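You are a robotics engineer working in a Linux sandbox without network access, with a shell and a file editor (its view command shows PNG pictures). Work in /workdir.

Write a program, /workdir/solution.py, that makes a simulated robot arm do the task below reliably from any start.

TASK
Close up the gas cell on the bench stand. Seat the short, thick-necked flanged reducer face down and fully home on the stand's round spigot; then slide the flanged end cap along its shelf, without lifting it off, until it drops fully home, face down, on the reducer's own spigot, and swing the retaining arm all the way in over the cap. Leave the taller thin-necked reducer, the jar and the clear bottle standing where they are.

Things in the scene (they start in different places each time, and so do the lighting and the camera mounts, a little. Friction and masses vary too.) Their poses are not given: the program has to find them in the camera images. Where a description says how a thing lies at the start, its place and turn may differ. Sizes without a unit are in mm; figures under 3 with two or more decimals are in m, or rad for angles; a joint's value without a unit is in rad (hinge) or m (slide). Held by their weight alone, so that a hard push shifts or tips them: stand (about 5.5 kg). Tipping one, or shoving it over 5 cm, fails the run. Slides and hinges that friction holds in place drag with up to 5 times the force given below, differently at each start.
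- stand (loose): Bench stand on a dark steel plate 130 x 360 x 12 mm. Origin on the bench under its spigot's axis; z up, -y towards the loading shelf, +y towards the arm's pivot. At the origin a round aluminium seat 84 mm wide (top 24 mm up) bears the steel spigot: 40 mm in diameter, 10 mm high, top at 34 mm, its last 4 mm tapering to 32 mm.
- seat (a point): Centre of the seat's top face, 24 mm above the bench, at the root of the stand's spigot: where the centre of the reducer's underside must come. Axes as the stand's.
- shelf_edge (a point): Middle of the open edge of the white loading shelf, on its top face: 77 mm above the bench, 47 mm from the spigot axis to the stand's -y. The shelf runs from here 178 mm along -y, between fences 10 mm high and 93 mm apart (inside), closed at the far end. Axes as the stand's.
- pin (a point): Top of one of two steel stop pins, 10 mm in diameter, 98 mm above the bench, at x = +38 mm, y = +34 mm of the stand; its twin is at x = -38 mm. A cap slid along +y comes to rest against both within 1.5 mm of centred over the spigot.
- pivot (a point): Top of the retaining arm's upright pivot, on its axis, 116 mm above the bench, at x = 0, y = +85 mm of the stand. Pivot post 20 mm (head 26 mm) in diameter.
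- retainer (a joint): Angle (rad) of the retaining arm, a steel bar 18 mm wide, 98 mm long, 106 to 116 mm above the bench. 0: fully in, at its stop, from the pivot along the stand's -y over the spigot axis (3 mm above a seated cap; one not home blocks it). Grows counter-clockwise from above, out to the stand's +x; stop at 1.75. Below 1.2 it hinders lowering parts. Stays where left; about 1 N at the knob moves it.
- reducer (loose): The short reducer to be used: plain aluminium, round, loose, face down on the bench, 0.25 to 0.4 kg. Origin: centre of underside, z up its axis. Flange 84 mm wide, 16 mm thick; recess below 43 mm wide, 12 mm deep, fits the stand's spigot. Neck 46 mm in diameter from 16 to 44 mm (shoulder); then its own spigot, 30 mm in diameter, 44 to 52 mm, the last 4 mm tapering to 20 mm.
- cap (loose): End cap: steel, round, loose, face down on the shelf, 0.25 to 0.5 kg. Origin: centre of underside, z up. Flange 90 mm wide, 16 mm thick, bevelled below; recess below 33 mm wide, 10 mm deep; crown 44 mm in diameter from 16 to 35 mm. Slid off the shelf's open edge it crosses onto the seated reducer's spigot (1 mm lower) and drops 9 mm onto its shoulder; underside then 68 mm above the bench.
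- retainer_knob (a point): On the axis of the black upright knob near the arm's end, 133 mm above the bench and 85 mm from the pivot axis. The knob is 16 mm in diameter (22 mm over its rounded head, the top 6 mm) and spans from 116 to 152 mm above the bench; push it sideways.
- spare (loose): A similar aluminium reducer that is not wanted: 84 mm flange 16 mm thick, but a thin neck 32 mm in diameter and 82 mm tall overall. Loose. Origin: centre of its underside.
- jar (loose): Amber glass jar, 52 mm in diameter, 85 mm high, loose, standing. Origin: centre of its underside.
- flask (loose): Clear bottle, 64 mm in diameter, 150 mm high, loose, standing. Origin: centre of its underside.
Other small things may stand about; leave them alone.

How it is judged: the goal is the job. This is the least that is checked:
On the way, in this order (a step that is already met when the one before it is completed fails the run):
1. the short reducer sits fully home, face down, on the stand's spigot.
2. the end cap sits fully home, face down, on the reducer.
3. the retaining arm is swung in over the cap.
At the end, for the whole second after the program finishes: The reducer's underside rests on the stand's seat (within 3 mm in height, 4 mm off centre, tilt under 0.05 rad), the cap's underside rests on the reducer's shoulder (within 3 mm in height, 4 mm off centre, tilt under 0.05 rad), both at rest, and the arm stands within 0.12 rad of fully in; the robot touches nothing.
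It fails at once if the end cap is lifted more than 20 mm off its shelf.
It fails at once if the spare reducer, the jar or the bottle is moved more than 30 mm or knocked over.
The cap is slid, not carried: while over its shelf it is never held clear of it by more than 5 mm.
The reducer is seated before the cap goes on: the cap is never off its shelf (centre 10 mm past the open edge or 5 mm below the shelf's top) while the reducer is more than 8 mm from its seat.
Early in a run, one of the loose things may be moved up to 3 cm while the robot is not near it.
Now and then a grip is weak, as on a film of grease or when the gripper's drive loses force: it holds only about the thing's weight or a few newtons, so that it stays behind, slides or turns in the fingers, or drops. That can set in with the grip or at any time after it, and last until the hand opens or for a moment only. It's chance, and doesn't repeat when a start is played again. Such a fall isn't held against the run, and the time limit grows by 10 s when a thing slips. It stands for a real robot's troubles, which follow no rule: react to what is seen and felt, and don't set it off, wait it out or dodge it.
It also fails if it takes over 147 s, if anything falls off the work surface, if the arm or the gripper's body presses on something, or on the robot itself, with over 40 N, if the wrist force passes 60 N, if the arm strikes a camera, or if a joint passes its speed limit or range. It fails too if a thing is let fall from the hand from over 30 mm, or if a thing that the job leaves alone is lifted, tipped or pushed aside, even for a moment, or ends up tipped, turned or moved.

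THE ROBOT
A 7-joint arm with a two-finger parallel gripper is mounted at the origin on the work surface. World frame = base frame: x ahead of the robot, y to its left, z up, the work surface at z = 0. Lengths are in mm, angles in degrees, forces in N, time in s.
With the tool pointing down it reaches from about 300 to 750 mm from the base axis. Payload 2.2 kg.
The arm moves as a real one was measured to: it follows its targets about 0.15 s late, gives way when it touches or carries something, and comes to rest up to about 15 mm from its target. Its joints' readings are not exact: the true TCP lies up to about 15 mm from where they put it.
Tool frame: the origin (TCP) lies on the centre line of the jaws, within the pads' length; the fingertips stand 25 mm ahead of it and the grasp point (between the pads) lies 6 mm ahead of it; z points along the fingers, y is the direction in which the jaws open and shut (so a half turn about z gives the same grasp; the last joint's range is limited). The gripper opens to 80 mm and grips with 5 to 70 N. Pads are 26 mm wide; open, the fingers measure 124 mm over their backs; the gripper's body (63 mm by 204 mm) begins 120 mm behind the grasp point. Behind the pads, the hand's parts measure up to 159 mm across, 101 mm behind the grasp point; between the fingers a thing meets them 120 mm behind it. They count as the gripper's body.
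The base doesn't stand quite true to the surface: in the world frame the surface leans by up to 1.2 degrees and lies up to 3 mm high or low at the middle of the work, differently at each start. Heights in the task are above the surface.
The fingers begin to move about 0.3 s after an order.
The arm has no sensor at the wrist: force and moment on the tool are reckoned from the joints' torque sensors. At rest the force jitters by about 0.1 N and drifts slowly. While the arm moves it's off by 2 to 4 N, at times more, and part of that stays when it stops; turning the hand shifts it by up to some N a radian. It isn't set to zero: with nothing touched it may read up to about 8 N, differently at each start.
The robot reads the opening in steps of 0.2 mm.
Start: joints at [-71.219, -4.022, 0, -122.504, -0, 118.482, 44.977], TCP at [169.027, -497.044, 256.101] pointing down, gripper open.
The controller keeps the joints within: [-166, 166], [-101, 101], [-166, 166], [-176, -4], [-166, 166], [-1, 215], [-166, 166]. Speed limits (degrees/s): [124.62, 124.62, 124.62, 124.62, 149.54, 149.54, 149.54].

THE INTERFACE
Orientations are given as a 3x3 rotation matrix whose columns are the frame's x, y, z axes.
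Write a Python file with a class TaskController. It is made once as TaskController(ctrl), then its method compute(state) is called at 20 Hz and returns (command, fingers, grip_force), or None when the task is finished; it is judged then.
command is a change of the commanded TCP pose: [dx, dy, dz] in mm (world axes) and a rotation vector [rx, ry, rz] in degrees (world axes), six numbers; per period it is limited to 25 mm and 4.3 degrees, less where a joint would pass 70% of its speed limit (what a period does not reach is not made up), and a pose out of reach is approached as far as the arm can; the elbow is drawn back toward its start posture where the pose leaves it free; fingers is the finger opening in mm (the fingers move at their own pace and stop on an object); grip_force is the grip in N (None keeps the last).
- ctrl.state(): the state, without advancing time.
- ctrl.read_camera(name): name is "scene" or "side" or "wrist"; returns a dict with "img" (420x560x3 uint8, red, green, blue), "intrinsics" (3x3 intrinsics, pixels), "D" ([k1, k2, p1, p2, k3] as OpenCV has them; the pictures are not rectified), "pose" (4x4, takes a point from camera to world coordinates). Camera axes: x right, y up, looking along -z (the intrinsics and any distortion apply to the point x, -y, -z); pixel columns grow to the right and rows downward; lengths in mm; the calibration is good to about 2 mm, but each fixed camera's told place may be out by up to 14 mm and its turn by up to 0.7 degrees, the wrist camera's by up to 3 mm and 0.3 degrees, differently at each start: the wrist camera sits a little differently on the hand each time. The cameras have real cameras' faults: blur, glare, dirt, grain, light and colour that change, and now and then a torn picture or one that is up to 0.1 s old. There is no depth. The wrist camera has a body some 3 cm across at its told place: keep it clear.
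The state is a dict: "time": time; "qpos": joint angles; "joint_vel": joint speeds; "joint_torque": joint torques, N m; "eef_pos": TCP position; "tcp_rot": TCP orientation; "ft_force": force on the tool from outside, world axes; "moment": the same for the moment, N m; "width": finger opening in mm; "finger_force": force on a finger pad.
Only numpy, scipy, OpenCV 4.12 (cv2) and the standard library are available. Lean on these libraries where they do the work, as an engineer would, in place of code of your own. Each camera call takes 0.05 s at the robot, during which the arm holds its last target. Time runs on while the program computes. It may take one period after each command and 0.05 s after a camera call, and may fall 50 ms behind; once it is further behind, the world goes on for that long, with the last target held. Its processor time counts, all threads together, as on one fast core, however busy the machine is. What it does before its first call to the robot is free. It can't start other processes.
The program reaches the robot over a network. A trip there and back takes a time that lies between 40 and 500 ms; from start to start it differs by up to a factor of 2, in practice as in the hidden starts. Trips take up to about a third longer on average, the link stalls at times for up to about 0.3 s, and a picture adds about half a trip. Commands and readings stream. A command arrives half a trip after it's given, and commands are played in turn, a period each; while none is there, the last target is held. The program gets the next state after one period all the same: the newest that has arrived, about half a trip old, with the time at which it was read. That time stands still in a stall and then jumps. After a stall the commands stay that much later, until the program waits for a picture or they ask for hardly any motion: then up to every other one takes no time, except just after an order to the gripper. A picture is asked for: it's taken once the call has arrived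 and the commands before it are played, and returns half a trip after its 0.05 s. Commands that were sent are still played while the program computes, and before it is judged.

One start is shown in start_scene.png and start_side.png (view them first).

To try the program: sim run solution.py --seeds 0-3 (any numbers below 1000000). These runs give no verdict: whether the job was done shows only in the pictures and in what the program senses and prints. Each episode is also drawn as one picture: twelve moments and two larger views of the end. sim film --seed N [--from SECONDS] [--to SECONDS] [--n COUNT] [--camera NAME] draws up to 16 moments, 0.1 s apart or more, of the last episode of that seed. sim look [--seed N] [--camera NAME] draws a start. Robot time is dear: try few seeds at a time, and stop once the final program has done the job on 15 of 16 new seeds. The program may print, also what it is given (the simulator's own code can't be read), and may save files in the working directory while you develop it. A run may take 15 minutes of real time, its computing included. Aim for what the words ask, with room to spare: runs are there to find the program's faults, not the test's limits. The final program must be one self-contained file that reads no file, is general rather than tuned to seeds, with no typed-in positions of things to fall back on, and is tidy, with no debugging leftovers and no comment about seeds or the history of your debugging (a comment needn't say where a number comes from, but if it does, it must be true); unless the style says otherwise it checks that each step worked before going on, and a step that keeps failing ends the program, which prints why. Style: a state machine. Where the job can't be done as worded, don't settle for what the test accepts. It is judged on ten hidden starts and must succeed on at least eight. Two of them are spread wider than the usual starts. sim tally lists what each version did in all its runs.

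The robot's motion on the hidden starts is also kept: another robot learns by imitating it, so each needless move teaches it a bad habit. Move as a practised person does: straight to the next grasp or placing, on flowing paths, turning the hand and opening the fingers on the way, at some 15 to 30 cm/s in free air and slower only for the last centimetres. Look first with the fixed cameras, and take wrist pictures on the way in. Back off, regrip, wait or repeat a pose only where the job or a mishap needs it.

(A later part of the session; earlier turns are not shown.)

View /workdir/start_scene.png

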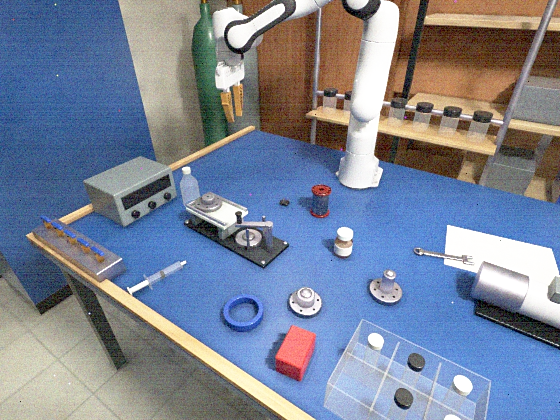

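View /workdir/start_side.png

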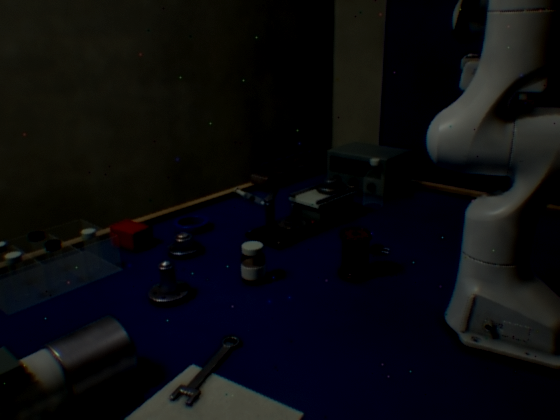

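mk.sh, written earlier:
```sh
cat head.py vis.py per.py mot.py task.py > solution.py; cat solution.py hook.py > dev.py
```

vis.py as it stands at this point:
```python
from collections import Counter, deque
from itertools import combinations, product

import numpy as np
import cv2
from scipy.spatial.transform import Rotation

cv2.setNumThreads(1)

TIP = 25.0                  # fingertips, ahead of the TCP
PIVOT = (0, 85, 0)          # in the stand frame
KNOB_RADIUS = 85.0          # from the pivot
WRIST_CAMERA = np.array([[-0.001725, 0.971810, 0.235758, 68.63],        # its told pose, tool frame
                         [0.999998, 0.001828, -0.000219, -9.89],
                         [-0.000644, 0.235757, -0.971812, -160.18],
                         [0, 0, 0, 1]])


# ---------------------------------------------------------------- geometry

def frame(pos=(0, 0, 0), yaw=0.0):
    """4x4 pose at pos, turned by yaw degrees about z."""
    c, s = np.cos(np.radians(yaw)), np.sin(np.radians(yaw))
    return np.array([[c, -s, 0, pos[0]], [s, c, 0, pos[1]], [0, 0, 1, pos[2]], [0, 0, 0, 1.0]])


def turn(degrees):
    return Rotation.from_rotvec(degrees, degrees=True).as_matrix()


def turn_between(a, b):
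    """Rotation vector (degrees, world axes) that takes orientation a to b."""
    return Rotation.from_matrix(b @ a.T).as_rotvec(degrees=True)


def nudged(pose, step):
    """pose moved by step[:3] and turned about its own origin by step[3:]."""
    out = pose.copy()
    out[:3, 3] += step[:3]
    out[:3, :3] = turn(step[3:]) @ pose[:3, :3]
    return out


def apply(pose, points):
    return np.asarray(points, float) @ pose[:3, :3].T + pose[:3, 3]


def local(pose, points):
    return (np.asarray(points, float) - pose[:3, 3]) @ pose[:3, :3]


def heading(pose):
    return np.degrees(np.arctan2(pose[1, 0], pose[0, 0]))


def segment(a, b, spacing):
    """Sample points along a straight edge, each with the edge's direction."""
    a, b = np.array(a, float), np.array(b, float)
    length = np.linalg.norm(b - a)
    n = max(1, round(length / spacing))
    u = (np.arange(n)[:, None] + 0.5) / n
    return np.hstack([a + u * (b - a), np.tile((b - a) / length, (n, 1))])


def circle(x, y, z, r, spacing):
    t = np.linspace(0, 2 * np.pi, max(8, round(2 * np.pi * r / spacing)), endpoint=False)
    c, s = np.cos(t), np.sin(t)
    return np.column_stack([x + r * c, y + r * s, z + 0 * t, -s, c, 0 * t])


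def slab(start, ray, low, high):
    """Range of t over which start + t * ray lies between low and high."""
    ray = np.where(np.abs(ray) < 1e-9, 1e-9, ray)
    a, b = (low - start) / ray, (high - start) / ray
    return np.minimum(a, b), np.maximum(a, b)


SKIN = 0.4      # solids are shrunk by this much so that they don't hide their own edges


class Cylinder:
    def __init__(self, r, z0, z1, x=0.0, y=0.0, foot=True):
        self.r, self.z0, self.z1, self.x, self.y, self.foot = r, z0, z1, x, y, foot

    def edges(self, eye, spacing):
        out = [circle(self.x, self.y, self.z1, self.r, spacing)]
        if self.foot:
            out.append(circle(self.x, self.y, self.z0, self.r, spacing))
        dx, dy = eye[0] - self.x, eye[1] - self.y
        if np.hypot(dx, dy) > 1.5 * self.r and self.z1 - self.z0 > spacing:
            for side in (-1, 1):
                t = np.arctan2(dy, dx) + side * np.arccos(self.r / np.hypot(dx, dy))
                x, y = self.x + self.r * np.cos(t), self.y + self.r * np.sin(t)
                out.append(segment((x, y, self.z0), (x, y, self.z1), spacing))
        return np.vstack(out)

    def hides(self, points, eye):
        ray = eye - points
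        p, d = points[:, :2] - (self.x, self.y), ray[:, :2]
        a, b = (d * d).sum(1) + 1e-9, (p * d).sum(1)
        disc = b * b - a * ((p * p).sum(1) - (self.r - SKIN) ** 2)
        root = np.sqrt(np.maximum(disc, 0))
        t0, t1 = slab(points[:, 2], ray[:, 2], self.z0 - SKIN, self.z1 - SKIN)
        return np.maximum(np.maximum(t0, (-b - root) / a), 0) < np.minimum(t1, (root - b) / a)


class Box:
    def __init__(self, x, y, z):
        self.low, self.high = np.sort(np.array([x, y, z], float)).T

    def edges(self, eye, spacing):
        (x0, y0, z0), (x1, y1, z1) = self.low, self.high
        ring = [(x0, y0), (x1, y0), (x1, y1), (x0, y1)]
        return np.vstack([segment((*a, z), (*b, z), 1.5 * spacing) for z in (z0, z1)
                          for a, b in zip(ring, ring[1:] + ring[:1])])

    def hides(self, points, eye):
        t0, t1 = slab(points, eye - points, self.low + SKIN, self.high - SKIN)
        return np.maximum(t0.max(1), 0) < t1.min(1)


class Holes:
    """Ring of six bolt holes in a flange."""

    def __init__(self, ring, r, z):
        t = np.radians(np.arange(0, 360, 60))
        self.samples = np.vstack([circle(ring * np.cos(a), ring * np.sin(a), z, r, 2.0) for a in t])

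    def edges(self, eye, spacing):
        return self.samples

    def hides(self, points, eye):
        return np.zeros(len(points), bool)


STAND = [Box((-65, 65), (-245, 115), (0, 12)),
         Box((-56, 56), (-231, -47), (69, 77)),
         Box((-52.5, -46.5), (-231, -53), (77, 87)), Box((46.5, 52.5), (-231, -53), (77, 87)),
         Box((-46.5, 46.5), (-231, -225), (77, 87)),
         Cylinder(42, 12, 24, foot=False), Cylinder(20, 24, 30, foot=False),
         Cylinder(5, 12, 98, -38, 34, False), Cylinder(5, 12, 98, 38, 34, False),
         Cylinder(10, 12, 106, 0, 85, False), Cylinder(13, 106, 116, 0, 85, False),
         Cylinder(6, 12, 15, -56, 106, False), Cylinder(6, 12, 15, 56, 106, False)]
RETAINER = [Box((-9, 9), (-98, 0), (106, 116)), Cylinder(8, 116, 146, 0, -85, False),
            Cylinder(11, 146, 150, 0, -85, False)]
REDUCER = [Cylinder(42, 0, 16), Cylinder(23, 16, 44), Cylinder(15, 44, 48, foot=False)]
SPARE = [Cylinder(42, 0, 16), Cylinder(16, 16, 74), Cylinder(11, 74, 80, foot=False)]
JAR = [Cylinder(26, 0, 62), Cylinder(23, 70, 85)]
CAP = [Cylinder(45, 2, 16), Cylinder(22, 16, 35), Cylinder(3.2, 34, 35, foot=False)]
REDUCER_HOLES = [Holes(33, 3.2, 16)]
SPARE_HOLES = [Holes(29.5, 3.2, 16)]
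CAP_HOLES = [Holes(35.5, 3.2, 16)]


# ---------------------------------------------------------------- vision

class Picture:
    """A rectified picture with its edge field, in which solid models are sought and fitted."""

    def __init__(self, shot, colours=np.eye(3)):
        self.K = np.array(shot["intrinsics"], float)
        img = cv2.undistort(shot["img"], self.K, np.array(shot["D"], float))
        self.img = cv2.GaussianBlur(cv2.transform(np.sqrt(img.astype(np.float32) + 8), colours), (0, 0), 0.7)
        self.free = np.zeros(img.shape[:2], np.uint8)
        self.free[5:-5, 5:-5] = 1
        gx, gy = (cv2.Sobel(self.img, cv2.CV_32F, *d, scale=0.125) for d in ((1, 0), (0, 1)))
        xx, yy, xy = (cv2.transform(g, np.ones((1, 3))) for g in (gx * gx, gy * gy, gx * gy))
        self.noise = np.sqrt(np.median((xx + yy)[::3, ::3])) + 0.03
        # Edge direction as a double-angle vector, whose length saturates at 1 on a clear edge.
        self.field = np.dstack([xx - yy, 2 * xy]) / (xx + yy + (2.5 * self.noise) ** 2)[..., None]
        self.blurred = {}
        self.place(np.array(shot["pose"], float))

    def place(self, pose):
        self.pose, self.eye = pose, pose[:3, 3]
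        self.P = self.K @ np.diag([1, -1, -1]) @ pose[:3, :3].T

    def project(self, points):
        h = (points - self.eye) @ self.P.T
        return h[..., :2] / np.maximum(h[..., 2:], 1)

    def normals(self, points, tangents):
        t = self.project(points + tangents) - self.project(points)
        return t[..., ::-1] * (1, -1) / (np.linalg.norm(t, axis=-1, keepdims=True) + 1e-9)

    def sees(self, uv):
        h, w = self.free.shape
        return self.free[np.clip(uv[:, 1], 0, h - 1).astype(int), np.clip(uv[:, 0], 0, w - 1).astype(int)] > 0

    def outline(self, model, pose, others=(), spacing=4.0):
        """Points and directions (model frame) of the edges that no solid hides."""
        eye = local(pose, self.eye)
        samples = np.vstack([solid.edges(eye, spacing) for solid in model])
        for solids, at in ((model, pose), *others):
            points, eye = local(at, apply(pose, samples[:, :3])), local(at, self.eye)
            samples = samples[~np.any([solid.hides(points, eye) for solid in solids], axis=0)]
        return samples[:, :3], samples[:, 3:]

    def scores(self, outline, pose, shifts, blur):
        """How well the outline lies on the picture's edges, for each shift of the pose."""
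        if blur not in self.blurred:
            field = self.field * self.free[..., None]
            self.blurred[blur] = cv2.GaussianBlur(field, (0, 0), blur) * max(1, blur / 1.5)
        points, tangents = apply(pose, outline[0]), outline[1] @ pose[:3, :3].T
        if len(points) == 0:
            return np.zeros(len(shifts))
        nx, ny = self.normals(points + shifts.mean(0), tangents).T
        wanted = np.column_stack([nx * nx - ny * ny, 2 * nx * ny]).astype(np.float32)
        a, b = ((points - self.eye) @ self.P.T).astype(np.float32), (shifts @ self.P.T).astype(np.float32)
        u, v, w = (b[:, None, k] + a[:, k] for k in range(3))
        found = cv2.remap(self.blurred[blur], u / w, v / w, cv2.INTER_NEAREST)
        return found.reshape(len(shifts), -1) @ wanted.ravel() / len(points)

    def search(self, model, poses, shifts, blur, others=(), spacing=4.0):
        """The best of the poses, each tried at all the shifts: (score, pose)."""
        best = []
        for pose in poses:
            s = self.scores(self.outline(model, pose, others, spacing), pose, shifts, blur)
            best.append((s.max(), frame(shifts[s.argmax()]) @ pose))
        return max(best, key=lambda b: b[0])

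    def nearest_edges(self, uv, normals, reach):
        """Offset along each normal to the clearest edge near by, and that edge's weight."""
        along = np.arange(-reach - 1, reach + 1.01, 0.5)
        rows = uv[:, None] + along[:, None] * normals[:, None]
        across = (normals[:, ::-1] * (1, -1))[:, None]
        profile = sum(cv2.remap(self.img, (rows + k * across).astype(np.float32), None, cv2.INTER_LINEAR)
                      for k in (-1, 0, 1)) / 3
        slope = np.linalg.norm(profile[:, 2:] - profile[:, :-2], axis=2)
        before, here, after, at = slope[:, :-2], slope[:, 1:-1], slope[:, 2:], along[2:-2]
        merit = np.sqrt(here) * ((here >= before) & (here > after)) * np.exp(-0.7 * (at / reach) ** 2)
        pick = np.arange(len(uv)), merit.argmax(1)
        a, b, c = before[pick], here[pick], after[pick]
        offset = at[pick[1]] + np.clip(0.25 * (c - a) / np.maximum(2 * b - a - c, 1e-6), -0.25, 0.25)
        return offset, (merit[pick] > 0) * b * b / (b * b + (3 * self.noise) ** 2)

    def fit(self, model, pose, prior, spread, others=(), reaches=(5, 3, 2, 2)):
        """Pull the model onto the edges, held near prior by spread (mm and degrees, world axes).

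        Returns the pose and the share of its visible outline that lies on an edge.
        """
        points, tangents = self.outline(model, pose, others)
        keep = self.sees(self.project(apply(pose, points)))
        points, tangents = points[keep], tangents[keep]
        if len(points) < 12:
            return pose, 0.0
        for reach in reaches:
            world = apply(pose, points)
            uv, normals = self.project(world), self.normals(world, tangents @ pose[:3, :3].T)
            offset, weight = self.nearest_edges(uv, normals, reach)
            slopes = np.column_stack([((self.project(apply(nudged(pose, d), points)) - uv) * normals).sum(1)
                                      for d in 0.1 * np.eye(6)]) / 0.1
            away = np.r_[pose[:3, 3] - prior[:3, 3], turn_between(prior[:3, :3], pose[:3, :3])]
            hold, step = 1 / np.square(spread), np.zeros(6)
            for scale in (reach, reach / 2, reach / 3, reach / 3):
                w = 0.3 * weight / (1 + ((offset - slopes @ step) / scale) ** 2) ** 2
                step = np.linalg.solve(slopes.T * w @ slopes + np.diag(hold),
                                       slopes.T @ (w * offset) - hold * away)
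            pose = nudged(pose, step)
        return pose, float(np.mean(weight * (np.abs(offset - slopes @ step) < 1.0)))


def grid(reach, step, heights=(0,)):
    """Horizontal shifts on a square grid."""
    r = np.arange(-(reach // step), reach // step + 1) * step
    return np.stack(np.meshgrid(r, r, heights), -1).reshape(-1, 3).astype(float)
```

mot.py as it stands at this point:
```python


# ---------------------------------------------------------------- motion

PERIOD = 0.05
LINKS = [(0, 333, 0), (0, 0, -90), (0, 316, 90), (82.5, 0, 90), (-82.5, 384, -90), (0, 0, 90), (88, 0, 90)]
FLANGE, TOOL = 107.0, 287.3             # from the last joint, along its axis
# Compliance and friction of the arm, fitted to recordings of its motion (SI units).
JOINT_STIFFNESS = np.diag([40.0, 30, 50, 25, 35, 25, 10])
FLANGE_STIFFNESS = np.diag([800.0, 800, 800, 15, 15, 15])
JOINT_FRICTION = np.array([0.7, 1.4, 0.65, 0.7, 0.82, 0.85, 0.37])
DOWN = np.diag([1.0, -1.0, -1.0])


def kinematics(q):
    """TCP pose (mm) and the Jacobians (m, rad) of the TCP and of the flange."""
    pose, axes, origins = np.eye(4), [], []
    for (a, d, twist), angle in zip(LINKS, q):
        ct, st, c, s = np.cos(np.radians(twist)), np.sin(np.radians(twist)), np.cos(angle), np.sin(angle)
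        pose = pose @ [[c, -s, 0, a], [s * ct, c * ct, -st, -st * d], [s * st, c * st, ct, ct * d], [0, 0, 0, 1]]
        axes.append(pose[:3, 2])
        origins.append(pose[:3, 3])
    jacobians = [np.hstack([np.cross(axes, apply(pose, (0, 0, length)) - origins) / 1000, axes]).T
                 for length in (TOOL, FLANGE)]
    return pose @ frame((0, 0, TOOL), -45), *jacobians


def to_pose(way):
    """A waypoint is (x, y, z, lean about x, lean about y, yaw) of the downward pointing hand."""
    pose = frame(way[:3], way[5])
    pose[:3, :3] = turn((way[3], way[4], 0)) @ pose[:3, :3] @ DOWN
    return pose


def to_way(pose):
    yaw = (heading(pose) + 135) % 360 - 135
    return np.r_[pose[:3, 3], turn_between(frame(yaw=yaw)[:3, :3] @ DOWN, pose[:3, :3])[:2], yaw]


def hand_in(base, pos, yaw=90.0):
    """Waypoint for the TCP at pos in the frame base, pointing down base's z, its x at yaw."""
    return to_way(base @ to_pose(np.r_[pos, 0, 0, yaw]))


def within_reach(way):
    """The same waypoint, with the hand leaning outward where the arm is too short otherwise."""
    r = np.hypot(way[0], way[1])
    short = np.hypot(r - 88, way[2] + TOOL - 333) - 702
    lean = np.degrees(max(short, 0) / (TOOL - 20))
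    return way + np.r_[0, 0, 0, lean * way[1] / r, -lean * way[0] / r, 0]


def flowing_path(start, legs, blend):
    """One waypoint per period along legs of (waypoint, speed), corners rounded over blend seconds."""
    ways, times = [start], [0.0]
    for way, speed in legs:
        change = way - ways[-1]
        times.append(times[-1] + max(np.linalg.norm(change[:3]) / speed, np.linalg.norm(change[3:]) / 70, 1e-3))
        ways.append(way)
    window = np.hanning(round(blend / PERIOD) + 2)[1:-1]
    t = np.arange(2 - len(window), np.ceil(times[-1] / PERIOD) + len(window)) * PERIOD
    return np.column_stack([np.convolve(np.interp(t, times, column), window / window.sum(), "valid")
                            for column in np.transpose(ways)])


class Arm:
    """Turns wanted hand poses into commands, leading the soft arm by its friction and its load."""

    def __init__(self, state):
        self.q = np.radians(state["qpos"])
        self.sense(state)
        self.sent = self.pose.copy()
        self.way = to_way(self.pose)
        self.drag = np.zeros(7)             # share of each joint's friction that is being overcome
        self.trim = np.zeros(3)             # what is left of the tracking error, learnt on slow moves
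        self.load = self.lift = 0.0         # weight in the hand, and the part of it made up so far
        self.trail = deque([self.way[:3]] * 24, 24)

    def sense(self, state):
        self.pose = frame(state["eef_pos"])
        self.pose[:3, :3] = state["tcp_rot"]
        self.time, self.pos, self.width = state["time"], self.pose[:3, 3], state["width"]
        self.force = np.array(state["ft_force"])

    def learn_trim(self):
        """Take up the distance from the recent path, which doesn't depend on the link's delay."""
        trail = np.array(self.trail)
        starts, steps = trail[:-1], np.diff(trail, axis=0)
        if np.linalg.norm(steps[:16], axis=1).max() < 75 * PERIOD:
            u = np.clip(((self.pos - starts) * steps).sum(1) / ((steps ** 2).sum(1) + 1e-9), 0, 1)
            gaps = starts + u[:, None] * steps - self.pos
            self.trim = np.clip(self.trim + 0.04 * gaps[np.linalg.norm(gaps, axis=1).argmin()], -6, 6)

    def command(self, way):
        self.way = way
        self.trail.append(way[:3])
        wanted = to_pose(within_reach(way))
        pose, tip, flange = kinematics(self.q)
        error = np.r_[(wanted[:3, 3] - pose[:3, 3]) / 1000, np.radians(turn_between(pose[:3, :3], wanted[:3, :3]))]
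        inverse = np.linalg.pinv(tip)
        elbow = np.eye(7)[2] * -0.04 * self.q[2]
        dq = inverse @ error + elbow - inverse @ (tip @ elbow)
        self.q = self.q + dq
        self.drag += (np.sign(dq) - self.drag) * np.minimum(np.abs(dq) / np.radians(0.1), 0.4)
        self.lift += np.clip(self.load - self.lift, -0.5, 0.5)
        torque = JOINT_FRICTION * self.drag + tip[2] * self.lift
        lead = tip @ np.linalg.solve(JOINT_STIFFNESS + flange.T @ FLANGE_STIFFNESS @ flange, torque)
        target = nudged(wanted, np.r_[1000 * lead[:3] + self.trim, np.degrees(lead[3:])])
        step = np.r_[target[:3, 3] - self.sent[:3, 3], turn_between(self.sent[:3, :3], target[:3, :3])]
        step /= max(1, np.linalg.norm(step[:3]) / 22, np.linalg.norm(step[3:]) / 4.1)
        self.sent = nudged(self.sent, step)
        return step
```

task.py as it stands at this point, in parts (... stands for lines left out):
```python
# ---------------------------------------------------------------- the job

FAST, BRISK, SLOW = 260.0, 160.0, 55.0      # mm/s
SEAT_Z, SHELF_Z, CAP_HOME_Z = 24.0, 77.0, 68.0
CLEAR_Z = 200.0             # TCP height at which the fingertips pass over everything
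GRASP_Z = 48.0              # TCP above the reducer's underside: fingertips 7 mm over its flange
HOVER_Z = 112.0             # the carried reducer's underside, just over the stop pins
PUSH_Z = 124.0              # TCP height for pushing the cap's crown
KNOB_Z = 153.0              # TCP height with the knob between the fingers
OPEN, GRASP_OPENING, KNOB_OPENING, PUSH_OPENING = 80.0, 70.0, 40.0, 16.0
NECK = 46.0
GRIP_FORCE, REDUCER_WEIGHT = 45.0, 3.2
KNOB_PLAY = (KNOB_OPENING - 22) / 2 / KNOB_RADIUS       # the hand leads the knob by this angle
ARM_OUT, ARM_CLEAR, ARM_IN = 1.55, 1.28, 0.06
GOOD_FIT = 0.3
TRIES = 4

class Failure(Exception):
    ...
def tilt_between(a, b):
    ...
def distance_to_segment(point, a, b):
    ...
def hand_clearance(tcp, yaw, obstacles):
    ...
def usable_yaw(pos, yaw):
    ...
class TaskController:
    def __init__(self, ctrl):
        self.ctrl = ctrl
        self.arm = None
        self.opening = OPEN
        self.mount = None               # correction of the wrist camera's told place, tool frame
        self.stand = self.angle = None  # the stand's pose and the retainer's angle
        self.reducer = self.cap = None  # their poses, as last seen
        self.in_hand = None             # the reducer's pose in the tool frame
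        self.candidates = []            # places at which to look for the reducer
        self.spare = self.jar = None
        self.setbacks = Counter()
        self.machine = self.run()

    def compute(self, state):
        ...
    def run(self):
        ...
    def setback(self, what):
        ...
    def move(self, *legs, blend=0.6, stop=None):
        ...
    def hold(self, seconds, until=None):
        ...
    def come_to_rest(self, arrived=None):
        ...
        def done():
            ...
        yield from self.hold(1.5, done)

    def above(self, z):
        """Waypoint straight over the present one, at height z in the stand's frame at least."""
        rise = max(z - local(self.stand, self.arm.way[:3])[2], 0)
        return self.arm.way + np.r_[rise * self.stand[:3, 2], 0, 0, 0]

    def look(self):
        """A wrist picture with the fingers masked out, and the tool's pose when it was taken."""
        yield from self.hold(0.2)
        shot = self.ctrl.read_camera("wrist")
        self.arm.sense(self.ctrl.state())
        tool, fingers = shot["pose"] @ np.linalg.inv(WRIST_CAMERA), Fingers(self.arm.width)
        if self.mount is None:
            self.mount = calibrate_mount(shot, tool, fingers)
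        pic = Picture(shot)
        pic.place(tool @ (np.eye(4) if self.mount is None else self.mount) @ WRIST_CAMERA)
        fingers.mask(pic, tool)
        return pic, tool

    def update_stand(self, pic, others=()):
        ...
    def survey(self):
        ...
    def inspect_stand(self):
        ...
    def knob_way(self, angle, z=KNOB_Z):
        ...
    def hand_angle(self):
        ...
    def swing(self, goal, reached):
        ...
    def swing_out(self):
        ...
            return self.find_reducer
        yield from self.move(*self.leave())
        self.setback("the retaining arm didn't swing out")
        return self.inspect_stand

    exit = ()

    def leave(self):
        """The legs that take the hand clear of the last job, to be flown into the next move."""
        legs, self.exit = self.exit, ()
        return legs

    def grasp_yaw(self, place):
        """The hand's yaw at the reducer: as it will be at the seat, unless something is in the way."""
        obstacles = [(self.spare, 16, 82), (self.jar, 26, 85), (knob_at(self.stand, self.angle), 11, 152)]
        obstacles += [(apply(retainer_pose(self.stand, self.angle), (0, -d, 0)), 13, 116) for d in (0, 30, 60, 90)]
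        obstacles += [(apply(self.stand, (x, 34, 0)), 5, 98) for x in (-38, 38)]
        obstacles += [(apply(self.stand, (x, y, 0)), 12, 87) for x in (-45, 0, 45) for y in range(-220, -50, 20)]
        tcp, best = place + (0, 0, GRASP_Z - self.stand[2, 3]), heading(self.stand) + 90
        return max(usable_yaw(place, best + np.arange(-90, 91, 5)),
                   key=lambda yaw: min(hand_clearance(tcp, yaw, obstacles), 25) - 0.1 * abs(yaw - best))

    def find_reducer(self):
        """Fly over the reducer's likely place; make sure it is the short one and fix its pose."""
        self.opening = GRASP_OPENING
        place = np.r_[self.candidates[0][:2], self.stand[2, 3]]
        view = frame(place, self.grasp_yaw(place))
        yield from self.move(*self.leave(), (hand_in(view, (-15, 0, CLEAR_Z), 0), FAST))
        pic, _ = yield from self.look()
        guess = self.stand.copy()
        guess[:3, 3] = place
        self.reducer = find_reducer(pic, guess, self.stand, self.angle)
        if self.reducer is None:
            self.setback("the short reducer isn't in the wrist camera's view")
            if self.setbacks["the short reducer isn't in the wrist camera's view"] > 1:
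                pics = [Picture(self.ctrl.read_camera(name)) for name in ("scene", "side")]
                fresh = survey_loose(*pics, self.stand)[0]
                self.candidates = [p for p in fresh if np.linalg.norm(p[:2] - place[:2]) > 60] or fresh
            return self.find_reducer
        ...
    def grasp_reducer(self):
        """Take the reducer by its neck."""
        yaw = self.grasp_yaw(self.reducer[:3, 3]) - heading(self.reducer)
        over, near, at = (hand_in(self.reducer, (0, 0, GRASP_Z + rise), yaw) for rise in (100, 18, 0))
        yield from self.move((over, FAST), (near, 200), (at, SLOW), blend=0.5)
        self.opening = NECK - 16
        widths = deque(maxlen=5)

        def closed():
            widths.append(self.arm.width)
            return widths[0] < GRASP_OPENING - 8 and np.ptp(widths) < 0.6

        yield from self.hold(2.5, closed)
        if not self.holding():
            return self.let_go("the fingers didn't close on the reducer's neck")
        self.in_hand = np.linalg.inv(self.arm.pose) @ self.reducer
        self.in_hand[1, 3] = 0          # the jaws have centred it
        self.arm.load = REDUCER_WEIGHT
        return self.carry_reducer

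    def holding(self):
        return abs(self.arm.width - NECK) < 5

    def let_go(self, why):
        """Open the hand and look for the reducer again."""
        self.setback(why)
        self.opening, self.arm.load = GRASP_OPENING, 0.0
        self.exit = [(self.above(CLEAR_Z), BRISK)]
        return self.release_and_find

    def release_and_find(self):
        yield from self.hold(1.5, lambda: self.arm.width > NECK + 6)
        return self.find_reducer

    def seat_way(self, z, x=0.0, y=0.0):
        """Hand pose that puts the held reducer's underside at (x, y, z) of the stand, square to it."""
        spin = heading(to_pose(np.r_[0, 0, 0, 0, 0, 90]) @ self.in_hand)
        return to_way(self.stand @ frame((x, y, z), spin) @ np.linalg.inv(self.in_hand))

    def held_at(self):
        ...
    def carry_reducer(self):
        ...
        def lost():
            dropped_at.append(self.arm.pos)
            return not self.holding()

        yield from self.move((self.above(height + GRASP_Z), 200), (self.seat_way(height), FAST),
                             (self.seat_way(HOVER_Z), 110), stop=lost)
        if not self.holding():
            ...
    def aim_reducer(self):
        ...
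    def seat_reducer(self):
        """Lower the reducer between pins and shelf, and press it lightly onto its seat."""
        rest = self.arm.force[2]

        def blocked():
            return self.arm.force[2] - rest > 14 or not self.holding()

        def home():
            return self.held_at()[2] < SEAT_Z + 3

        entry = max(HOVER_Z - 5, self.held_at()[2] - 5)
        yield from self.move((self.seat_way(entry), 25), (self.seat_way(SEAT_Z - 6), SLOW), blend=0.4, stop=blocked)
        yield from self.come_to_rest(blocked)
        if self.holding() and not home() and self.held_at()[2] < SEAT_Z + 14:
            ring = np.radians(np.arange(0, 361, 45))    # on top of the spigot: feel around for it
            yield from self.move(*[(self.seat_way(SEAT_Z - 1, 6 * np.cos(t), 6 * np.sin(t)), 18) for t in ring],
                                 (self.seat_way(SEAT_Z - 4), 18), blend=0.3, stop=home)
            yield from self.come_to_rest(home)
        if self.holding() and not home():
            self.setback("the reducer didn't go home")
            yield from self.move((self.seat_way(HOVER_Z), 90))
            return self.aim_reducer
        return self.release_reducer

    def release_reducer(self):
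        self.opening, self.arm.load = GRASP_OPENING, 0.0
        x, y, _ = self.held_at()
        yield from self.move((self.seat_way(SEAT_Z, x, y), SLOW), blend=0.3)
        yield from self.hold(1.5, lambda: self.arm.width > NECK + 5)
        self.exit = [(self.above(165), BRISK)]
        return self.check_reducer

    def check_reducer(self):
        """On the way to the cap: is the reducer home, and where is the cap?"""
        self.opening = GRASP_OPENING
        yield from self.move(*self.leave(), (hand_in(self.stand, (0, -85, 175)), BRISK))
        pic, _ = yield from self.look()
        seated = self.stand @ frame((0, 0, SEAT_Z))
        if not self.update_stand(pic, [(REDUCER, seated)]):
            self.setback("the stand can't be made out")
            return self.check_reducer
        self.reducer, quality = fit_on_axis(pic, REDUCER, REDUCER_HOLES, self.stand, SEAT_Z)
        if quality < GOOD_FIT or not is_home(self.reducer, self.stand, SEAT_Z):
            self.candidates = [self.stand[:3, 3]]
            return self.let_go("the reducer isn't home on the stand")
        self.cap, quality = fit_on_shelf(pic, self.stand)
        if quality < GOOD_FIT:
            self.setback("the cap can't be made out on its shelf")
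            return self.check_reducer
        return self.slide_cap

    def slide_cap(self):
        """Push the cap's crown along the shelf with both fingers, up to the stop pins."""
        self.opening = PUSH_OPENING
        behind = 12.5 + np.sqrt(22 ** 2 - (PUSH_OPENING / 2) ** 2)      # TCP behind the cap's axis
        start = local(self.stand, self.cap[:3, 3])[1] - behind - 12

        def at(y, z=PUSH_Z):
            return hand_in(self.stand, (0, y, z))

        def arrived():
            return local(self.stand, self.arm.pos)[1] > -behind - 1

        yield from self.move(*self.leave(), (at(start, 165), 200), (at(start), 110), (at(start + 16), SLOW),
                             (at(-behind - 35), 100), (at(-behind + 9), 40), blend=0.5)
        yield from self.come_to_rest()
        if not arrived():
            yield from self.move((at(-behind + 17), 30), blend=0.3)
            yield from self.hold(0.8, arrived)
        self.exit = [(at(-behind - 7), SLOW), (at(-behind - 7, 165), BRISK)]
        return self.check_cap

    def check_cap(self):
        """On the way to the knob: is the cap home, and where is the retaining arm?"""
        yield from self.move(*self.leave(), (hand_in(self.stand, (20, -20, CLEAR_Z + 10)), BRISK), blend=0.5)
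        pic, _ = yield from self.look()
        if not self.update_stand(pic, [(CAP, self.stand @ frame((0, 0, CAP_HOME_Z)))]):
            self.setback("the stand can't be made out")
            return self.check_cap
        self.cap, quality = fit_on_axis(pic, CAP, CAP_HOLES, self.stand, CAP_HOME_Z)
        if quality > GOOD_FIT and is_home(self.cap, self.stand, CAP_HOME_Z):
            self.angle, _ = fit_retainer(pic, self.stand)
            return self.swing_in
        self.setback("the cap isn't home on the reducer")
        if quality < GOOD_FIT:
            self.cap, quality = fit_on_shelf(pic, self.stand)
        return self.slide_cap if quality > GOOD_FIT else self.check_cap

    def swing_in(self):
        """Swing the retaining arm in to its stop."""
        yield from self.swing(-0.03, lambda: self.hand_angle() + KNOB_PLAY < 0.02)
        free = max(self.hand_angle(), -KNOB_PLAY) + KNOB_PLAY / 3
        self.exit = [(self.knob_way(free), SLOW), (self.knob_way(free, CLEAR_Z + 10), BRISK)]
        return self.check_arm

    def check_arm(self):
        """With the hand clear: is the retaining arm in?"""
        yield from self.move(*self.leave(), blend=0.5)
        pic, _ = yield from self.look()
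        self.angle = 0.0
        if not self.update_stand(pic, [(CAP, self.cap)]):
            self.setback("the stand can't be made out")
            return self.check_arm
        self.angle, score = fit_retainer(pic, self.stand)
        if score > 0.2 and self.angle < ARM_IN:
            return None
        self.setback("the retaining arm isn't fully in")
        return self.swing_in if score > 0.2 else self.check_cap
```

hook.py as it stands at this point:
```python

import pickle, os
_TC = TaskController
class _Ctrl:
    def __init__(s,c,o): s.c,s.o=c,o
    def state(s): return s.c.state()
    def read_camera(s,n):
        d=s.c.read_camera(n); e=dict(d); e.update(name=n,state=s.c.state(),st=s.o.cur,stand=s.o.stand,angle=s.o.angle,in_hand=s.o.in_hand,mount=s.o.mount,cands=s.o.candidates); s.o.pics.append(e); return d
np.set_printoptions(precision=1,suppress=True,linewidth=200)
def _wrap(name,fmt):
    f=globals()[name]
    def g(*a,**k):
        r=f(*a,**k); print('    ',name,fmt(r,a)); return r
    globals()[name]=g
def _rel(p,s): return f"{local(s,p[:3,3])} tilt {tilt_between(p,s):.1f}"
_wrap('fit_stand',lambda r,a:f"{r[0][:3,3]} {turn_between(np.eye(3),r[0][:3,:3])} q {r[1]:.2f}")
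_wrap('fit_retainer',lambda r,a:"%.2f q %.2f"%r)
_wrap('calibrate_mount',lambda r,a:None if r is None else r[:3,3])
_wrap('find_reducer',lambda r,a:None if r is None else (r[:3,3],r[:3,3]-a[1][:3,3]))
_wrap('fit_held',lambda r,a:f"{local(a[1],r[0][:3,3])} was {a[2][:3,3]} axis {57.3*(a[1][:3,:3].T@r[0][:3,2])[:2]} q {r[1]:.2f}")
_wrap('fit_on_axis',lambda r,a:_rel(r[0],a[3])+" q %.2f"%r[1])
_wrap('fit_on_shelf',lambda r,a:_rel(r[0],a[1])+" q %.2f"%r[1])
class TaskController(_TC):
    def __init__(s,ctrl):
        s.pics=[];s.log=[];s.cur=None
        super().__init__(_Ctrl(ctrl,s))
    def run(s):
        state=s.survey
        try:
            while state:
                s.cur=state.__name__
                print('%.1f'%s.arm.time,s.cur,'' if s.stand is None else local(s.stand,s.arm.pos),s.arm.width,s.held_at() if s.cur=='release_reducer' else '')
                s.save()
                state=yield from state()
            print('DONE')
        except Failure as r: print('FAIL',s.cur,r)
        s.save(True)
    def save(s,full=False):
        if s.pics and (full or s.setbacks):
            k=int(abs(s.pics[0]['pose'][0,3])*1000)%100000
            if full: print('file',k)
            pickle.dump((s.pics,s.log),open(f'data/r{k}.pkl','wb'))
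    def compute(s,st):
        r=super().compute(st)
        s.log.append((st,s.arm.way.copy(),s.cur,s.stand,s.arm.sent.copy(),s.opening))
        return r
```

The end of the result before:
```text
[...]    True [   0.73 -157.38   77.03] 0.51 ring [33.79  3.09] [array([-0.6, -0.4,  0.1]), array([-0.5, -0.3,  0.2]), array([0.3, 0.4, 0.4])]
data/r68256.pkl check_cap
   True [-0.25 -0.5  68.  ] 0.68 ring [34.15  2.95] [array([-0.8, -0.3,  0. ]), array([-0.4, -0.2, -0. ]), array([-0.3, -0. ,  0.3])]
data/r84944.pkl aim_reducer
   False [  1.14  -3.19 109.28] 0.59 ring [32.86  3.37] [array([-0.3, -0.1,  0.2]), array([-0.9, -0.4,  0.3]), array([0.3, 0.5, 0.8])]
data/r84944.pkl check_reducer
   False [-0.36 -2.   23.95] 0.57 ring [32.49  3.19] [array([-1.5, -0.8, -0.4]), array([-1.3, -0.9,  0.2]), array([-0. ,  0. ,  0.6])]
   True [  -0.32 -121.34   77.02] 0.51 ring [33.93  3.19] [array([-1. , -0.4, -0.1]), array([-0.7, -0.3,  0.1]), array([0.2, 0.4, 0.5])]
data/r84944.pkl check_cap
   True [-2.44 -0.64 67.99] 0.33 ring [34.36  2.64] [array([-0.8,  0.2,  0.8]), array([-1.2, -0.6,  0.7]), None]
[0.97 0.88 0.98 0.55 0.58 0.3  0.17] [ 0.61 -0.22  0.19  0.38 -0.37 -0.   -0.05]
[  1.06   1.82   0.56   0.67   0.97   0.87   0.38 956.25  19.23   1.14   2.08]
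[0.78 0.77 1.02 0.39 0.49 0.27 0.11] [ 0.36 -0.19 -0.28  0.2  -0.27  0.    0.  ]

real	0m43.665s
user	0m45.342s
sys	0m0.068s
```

```bash
cd /workdir; python3 - <<'E'
import re
s=open('vis.py').read()
s=s.replace("Holes(33, 3.2, 16)","Holes(32.5, 3, 16)").replace("Holes(29.5, 3.2, 16)","Holes(29, 3, 16)").replace("Holes(35.5, 3.2, 16)","Holes(34, 3, 16)")
s=s.replace("CAP = [Cylinder(45, 2, 16), Cylinder(22, 16, 35), Cylinder(3.2, 34, 35, foot=False)]","CAP = [Cylinder(44.7, 3, 16), Cylinder(21.8, 16, 35), Cylinder(3.4, 34, 35, foot=False)]")
s=s.replace("REDUCER = [Cylinder(42, 0, 16), Cylinder(23, 16, 44)","REDUCER = [Cylinder(41.8, 0, 16), Cylinder(22.8, 16, 44)")
open('vis.py','w').write(s)
s=open('mot.py').read()
a=s.index("    def learn_trim");b=s.index("    def command")
s=s[:a]+s[b:]
s=re.sub(r".*self\.trim = np.zeros.*\n","",s);s=re.sub(r".*self\.trail.*\n","",s);s=s.replace(" + self.trim","")
s=s.replace("[800.0, 800, 800, 15, 15, 15]","[900.0, 900, 900, 17, 17, 17]").replace("[0.7, 1.4, 0.65, 0.7, 0.82, 0.85, 0.37]","[0.8, 1.5, 0.6, 0.68, 0.87, 0.86, 0.38]")
open('mot.py','w').write(s)
s=open('task.py').read()
a=s.index("        self.cap, quality = fit_on_shelf(pic, self.stand)\n        if quality < GOOD_FIT:\n            self.setback(\"the cap can't be made out on");b=s.index("    def swing_in")
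s=s[:a]+'''        self.cap, quality = fit_on_shelf(pic, self.stand)
        return self.grasp_cap if quality > GOOD_FIT else self.find_cap

    def find_cap(self):
        """Look for the cap along the whole shelf."""
        self.opening = OPEN
        yield from self.move(*self.leave(), (hand_in(self.stand, (0, -110, CLEAR_Z)), BRISK))
        pic, _ = yield from self.look()
        self.update_stand(pic)
        self.cap, quality = fit_on_shelf(pic, self.stand)
        if quality > GOOD_FIT:
            return self.grasp_cap
        self.setback("the cap can't be made out on its shelf")
        return self.find_cap

    def grasp_cap(self):
        """Take the cap by its crown."""
        self.opening = GRASP_OPENING
        x, y, _ = local(self.stand, self.cap[:3, 3])
        over, near, at = (hand_in(self.stand, (x, y, CROWN_Z + rise)) for rise in (40, 14, 0))
        yield from self.move((over, 200), (near, BRISK), (at, SLOW), blend=0.5)
        yield from self.close_hand()
        if self.holding():
            return self.slide_cap
        self.setback("the fingers didn't close on the cap's crown")
        yield from self.open_hand(165)
        return self.find_cap

    def slide_cap(self):
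        """Slide the cap, bearing lightly on the shelf, up to the stop pins, and let it sink home."""
        start = local(self.stand, self.arm.way[:3])[1]
        level = local(self.stand, self.arm.pos)[2]

        def at(y, sink):
            return hand_in(self.stand, (0, y, level - sink))

        def lost():
            return not self.holding()

        drop = SHELF_Z - CAP_HOME_Z
        yield from self.move((at(max(start, -25), 1), 120), (at(6, 2), 45), (at(5, 5), 15), (at(1, drop + 3), 30),
                             blend=0.5, stop=lost)
        yield from self.come_to_rest(lambda: lost() or local(self.stand, self.arm.pos)[2] < level - drop + 2)
        slipped = lost()
        yield from self.open_hand(165)
        if slipped:
            self.setback("the cap slipped out of the hand")
            return self.find_cap
        return self.check_cap

    def check_cap(self):
        """On the way to the knob: is the cap home, and where is the retaining arm?"""
        yield from self.move(*self.leave(), (hand_in(self.stand, (10, 0, CLEAR_Z)), BRISK), blend=0.5)
        pic, _ = yield from self.look()
        if not self.update_stand(pic, [(CAP, self.stand @ frame((0, 0, CAP_HOME_Z)))]):
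            self.setback("the stand can't be made out")
            return self.check_cap
        self.cap, quality = fit_on_axis(pic, CAP, CAP_HOLES, self.stand, CAP_HOME_Z)
        if quality > GOOD_FIT and is_home(self.cap, self.stand, CAP_HOME_Z):
            self.angle, _ = fit_retainer(pic, self.stand)
            return self.swing_in
        self.setback("the cap isn't home on the reducer")
        self.cap, quality = max((self.cap, quality), fit_on_shelf(pic, self.stand), key=lambda fit: fit[1])
        return self.grasp_cap if quality > GOOD_FIT else self.find_cap

'''+s[b:]
a=s.index("        self.opening = NECK - 16");b=s.index("        if not self.holding():\n            return self.let_go(\"the fingers didn't")
s=s[:a]+"        yield from self.close_hand()\n"+s[b:]
a=s.index("    def holding(self)");b=s.index("    def seat_way")
s=s[:a]+'''    def let_go(self, why):
        """Open the hand, to look for the reducer again."""
        self.setback(why)
        yield from self.open_hand(CLEAR_Z)
        return self.find_reducer

'''+s[b:]
s=re.sub(r'return self\.let_go\((".*")\)',r'return (yield from self.let_go(\1))',s)
s=s.replace('''    def look(self):''','''    def leave(self):
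        """The legs that take the hand clear of the last job, to be flown into the next move."""
        legs, self.exit = self.exit, ()
        return legs

    def close_hand(self):
        self.opening = SHUT
        widths = deque(maxlen=4)

        def closed():
            widths.append(self.arm.width)
            return widths[0] < GRASP_OPENING - 8 and np.ptp(widths) < 0.6 and self.arm.squeeze > 1

        yield from self.hold(2.0, closed)

    def holding(self):
        return abs(self.arm.width - HELD_WIDTH) < 5

    def open_hand(self, rise_to):
        """Stop pressing and open the fingers; the next move then starts by rising to a height."""
        self.opening, self.arm.load = GRASP_OPENING, 0.0
        if self.holding():
            yield from self.move((np.r_[self.arm.pos, self.arm.way[3:]], BRISK), blend=0.25)
        yield from self.hold(1.5, lambda: self.arm.width > HELD_WIDTH + 6)
        self.exit = [(self.above(rise_to), BRISK)]

    def look(self):''')
a=s.index("    exit = ()");b=s.index("    def grasp_yaw");s=s[:a]+s[b:]
s=s.replace("        self.setbacks = Counter()","        self.exit = ()                  # legs with which the next move has to start\n        self.setbacks = Counter()")
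a=s.index("        return self.release_reducer");b=s.index("    def check_reducer")
s=s[:a]+"        yield from self.open_hand(165)\n        return self.check_reducer\n\n"+s[b:]
s=s.replace("PUSH_Z = 124.0              # TCP height for pushing the cap's crown","CROWN_Z = 124.0             # TCP height at the cap's crown: fingertips 6 mm over its flange")
s=s.replace("KNOB_OPENING, PUSH_OPENING = 80.0, 70.0, 40.0, 16.0","KNOB_OPENING, SHUT = 80.0, 70.0, 40.0, 28.0").replace("NECK = 46.0","HELD_WIDTH = 42.5           # opening read with the neck or the crown pressed into the pads")
s=s.replace("(self.seat_way(SEAT_Z - 6), SLOW)","(self.seat_way(SEAT_Z - 4), SLOW)")
open('task.py','w').write(s)
s=open('mot.py').read()
s=s.replace('self.force = np.array(state["ft_force"])','self.force, self.squeeze = np.array(state["ft_force"]), state["finger_force"]')
open('mot.py','w').write(s)
s=open('hook.py').read().replace("s.cur=='release_reducer'","s.cur=='check_reducer'");open('hook.py','w').write(s)
E
mkdir -p old; mv data/r* old/; sh mk.sh; sim run dev.py --seeds 1-4
```

```text
seed 1: ran (80.88 s, 1.16 s of it while the program computed)
  peaks (forces smoothed over 0.04 s; joint_speed as a share of its limit): {'wrist_N': 14.37, 'joint_speed': 0.54}
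  printed:
    0.0 survey  80.52 
    0.0 inspect_stand [-580.2 -468.   255.4] 80.52 
         calibrate_mount [0.6 2.1 0.6]
         fit_stand [645.7  58.7   3.4] [-1.3 -0.4 11.3] q 0.60
         fit_retainer 0.43 q 0.50
    6.6 swing_out [ 17.3   8.3 229.7] 80.025 
    9.4 find_reducer [ 81.8  82.2 152.9] 40.095 
         find_reducer (array([587.4, 278.3,   3. ]), array([ 22.9, -15.7,  -0.3]))
    12.2 grasp_reducer [-37.  225.4 204. ] 69.96 
    15.2 carry_reducer [-16.  225.3  52.1] 42.9 
    Trying again: the reducer slipped out of the hand.
    17.4 find_reducer [-13.4 181.1 185.7] 52.8 
         find_reducer (array([589.9, 279.1,   2.8]), array([ 4.1,  1.4, -0.6]))
    19.1 grasp_reducer [-17.4 205.8 204.9] 69.96 
    22.0 carry_reducer [-13.3 225.4  51.8] 41.25 
    24.4 aim_reducer [ -3.9  39.4 183.1] 41.25 
         fit_held [ 5.7  0.2 46.8] was [ 1.8  0.  47.2] axis [-0.1 -0.3] q 0.63
         fit_stand [643.4  61.1   2.6] [-1.4 -0.3 11.7] q 0.65
         fit_retainer 1.52 q 0.56
    25.5 seat_reducer [  1.2  -7.5 156.9] 41.25 
    29.4 check_reducer [-1.6 -5.3 70.5] 49.665 [-1.8  0.4 23.8]
         fit_stand [640.9  59.    2.7] [-1.5 -0.2 11.6] q 0.49
         fit_on_axis [-0.1 -1.9 22.2] tilt 0.4 q 0.66
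         fit_on_shelf [  -0.2 -121.1   77.1] tilt 0.1 q 0.67
    32.1 grasp_cap [  1.3 -85.1 174.4] 69.96 
    34.6 slide_cap [  -1.1 -122.5  122.1] 37.785 
    38.2 check_cap [  0.6 -11.9 124.4] 48.675000000000004 
         fit_stand [644.3  59.8   3.9] [-1.5 -0.3 11.5] q 0.57
         fit_on_axis [ -0.5 -12.8  76.6] tilt 0.8 q 0.79
    Trying again: the cap isn't home on the reducer.
         fit_on_shelf [ -0.5 -12.5  76.8] tilt 0.2 q 0.77
    40.1 grasp_cap [  3.7  -1.6 199.6] 69.96 
    Trying again: the fingers didn't close on the cap's crown.
    43.7 find_cap [ -1.7 -14.3 123.5] 49.83 
         fit_stand [638.2  66.2   5.7] [-1.6 -0.3 11.5] q 0.41
         fit_on_shelf [  0.3 -21.4  73.8] tilt 0.1 q 0.60
    46.2 grasp_cap [   3.2 -119.5  197.1] 80.025 
    Trying again: the fingers didn't close on the cap's crown.
    50.0 find_cap [  1.7 -21.2 123.3] 48.51 
         fit_stand [640.8  57.7   2.4] [-1.6 -0.2 11.6] q 0.47
         fit_on_shelf [ -0.2 -12.1  74.9] tilt 0.1 q 0.76
    52.5 grasp_cap [  -2.8 -103.   202.9] 80.025 
    55.4 slide_cap [  1.2 -12.  123.2] 37.949999999999996 
    57.8 check_cap [  0.4  -9.3 122.9] 52.14 
         fit_stand [644.2  59.7   3.9] [-1.6 -0.2 11.5] q 0.60
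         fit_on_axis [ -0.8 -11.1  75.6] tilt 0.8 q 0.79
    Trying again: the cap isn't home on the reducer.
         fit_on_shelf [ -0.7 -10.7  76.4] tilt 0.2 q 0.77
    59.8 grasp_cap [  3.2  -1.9 200.1] 69.96 
    Trying again: the fingers didn't close on the cap's crown.
    63.5 find_cap [ -1.5 -12.4 123.2] 52.305 
         fit_stand [639.   63.9   2.4] [-1.6 -0.1 11.6] q 0.46
         fit_on_shelf [ -0.2 -16.8  74.7] tilt 0.1 q 0.76
    66.0 grasp_cap [   2.3 -117.1  200.8] 80.025 
    68.8 slide_cap [  1.3 -16.7 123.1] 37.949999999999996 
    71.5 check_cap [  0.3  -6.4 115.7] 49.665 
         fit_stand [644.3  59.8   3.7] [-1.6 -0.1 11.5] q 0.60
         fit_on_axis [-1.4 -1.5 66.6] tilt 0.2 q 0.81
         fit_retainer 1.51 q 0.66
    73.5 swing_in [  2.5   3.9 200.4] 69.96 
    77.2 check_arm [ -8.5  -2.2 151.8] 40.095 
         fit_stand [644.3  59.9   3.8] [-1.6 -0.2 11.6] q 0.66
         fit_retainer 0.00 q 0.51
    DONE
    file 84944
seed 2: ran (41.55 s, 0.91 s of it while the program computed)
  peaks (forces smoothed over 0.04 s; joint_speed as a share of its limit): {'wrist_N': 13.73, 'joint_speed': 0.54}
  printed:
    0.0 survey  80.52 
    0.0 inspect_stand [-341.1 -578.1  255.4] 80.52 
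         calibrate_mount [ 1.6 -0.6  0.4]
         fit_stand [610.4 -13.8   2.9] [-0.7 -1.5 -8.4] q 0.61
         fit_retainer 0.83 q 0.57
    6.1 swing_out [  6.9  23.2 230.3] 80.025 
    8.7 find_reducer [ 81.5  82.8 153.2] 40.095 
         find_reducer (array([687.1, 210.2,   5.7]), array([ 28.1, -10.3,   2.8]))
    11.4 grasp_reducer [ 20.2 220.2 200.4] 69.96 
    14.3 carry_reducer [ 41.  230.8  51.9] 42.9 
    17.2 aim_reducer [ -0.6  -5.7 198.3] 42.9 
         fit_held [ 4.9  0.3 44.4] was [ 1.9  0.  47.7] axis [ 0.2 -0.5] q 0.58
         fit_stand [608.4 -10.9   3.1] [-0.7 -1.5 -8. ] q 0.74
         fit_retainer 1.51 q 0.55
    18.3 seat_reducer [  2.5  -5.8 156.5] 42.9 
    22.4 check_reducer [-2.1 -5.  69.4] 53.79 [-2.3  0.1 25. ]
         fit_stand [605.9 -12.4   3.2] [-0.8 -1.5 -8.1] q 0.56
         fit_on_axis [ 0.2 -1.8 24.3] tilt 0.5 q 0.78
         fit_on_shelf [   0.2 -160.7   77.4] tilt 0.0 q 0.64
    25.1 grasp_cap [  2.9 -85.7 173.6] 69.96 
    27.8 slide_cap [  -1.1 -161.9  121.9] 40.26 
    32.2 check_cap [ -0.4  -0.8 117.2] 51.975 
         fit_stand [609.2 -12.6   3.7] [-0.8 -1.4 -8.2] q 0.62
         fit_on_axis [-1.5 -3.  66.6] tilt 0.9 q 0.70
         fit_retainer 1.50 q 0.61
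    34.2 swing_in [  4.   -2.  201.2] 69.96 
    37.9 check_arm [-10.2  -2.2 152. ] 40.095 
         fit_stand [609.6 -12.4   3.8] [-0.8 -1.5 -8.2] q 0.72
         fit_retainer 0.01 q 0.43
    DONE
    file 82351
seed 3: ran (51.39 s, 0.88 s of it while the program computed)
  peaks (forces smoothed over 0.04 s; joint_speed as a share of its limit): {'wrist_N': 9.74, 'joint_speed': 0.58}
  printed:
    0.0 survey  80.52 
    0.0 inspect_stand [-383.  -500.8  255.4] 80.52 
         calibrate_mount [-0.7 -0.7  0.3]
         fit_stand [526.4   7.1   3.5] [-1.3 -1.9  3.1] q 0.67
         fit_retainer 0.12 q 0.48
    5.7 swing_out [ 16.6  11.2 230.1] 80.025 
    8.6 find_reducer [ 82.5  79.6 153. ] 40.095 
         find_reducer (array([521.6, 252. ,   3.6]), array([ 23.6, -14. ,   0.1]))
    11.2 grasp_reducer [ -9.9 237.3 205.3] 69.96 
    13.9 carry_reducer [  6.4 243.   52.7] 42.9 
    Trying again: the reducer slipped out of the hand.
    16.3 find_reducer [  5.5 172.9 185.4] 52.8 
         find_reducer (array([523.1, 251.4,   2.8]), array([ 4.8, -0.8, -0.7]))
    18.2 grasp_reducer [ 11.  224.7 203.9] 69.96 
    20.9 carry_reducer [  8.4 241.8  52.2] 41.084999999999994 
    23.3 aim_reducer [  1.7  24.  182.3] 41.084999999999994 
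         fit_held [ 7.  -0.3 44.7] was [ 1.9  0.  47.3] axis [-0.3 -0.2] q 0.60
         fit_stand [525.1  11.1   3. ] [-1.1 -2.1  3.4] q 0.74
         fit_retainer 1.44 q 0.55
    24.3 seat_reducer [  1.   -6.4 156.1] 41.084999999999994 
    27.8 check_reducer [-1.2 -6.1 69.1] 49.665 [-1.8  0.9 24.4]
         fit_stand [522.2   8.9   3. ] [-1.2 -2.   3.3] q 0.53
         fit_on_axis [-0.4 -1.8 23.9] tilt 0.2 q 0.79
         fit_on_shelf [  -0.3 -142.9   76.9] tilt 0.1 q 0.75
    30.4 grasp_cap [  2.  -84.5 173.8] 69.96 
    Trying again: the fingers didn't close on the cap's crown.
    34.0 find_cap [  -0.8 -143.5  121.8] 52.305 
         fit_stand [521.6   7.2   2.5] [-1.2 -2.   3.2] q 0.53
         fit_on_shelf [   0.8 -142.8   76.9] tilt 0.1 q 0.72
    36.0 grasp_cap [   0.6 -108.   200.9] 80.025 
    Trying again: the fingers didn't close on the cap's crown.
    39.5 find_cap [  -0.1 -144.6  122.7] 48.84 
         fit_stand [521.5   7.    2.2] [-1.3 -2.   3.3] q 0.54
         fit_on_shelf [   0.8 -142.9   77. ] tilt 0.1 q 0.72
    41.5 grasp_cap [   0.3 -109.4  201. ] 80.025 
    Trying again: the fingers didn't close on the cap's crown.
    45.0 find_cap [  -0.1 -144.6  122.4] 48.675000000000004 
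         fit_stand [521.5   6.9   2.1] [-1.4 -2.   3.3] q 0.54
         fit_on_shelf [   0.8 -142.9   77. ] tilt 0.1 q 0.69
    47.1 grasp_cap [   0.3 -109.3  200.8] 80.025 
    FAIL grasp_cap the fingers didn't close on the cap's crown, 4 times
    file 72997
seed 4: ran (42.53 s, 1.2 s of it while the program computed)
  peaks (forces smoothed over 0.04 s; joint_speed as a share of its limit): {'wrist_N': 12.87, 'joint_speed': 0.48}
  printed:
    0.0 survey  80.52 
    0.0 inspect_stand [-300.7 -467.4  255.4] 80.52 
         calibrate_mount [-1.1 -0.2 -0.6]
         fit_stand [572.8 -91.2   4.7] [-1.6 -1.  -8.2] q 0.75
         fit_retainer 0.85 q 0.59
    6.4 swing_out [-12.7  -7.4 229.1] 80.025 
    9.3 find_reducer [ 82.3  80.7 152.8] 40.095 
         find_reducer (array([616.8, 279.8,   5.8]), array([ 45.3, -10.7,   1. ]))
    12.5 grasp_reducer [-52.3 354.8 210.2] 69.96 
    15.4 carry_reducer [-10.8 371.7  58.7] 42.9 
    18.3 aim_reducer [  0.1  38.5 183.2] 42.9 
         fit_held [ 2.8  0.1 47.4] was [ 1.5  0.  47.3] axis [-0.8 -0.5] q 0.81
         fit_stand [572.4 -88.    3.4] [-1.6 -0.8 -8. ] q 0.74
         fit_retainer 1.49 q 0.46
    19.4 seat_reducer [  0.   -5.8 157.2] 42.9 
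    23.4 check_reducer [-1.5 -2.3 74.1] 55.275 [-1.9 -0.1 26.7]
         fit_stand [568.8 -89.7   5. ] [-1.8 -0.6 -8.1] q 0.57
         fit_on_axis [ 0.1 -1.5 25.2] tilt 0.3 q 0.80
         fit_on_shelf [   0.1 -122.6   77.1] tilt 0.1 q 0.74
    26.2 grasp_cap [  1.4 -84.9 172.9] 69.96 
    28.8 slide_cap [  -0.3 -124.   122. ] 40.425000000000004 
    32.8 check_cap [  0.8   0.2 116. ] 52.8 
         fit_stand [572.8 -89.8   4.5] [-1.8 -0.6 -8.2] q 0.69
         fit_on_axis [-1.4 -1.5 68.7] tilt 0.2 q 0.75
         fit_retainer 1.48 q 0.58
    34.9 swing_in [  3.7  -1.9 201.2] 69.96 
    38.6 check_arm [ -8.1  -2.  151.9] 40.095 
         fit_stand [573.4 -89.9   2.6] [-1.7 -0.6 -8.1] q 0.70
         fit_retainer -0.01 q 0.50
    DONE
    file 91299
seed 1 drawn, picture: /workdir/pics/film_28_1.png
seed 2 drawn, picture: /workdir/pics/film_28_2.png
seed 3 drawn, picture: /workdir/pics/film_28_3.png
seed 4 drawn, picture: /workdir/pics/film_28_4.png
4 run
```

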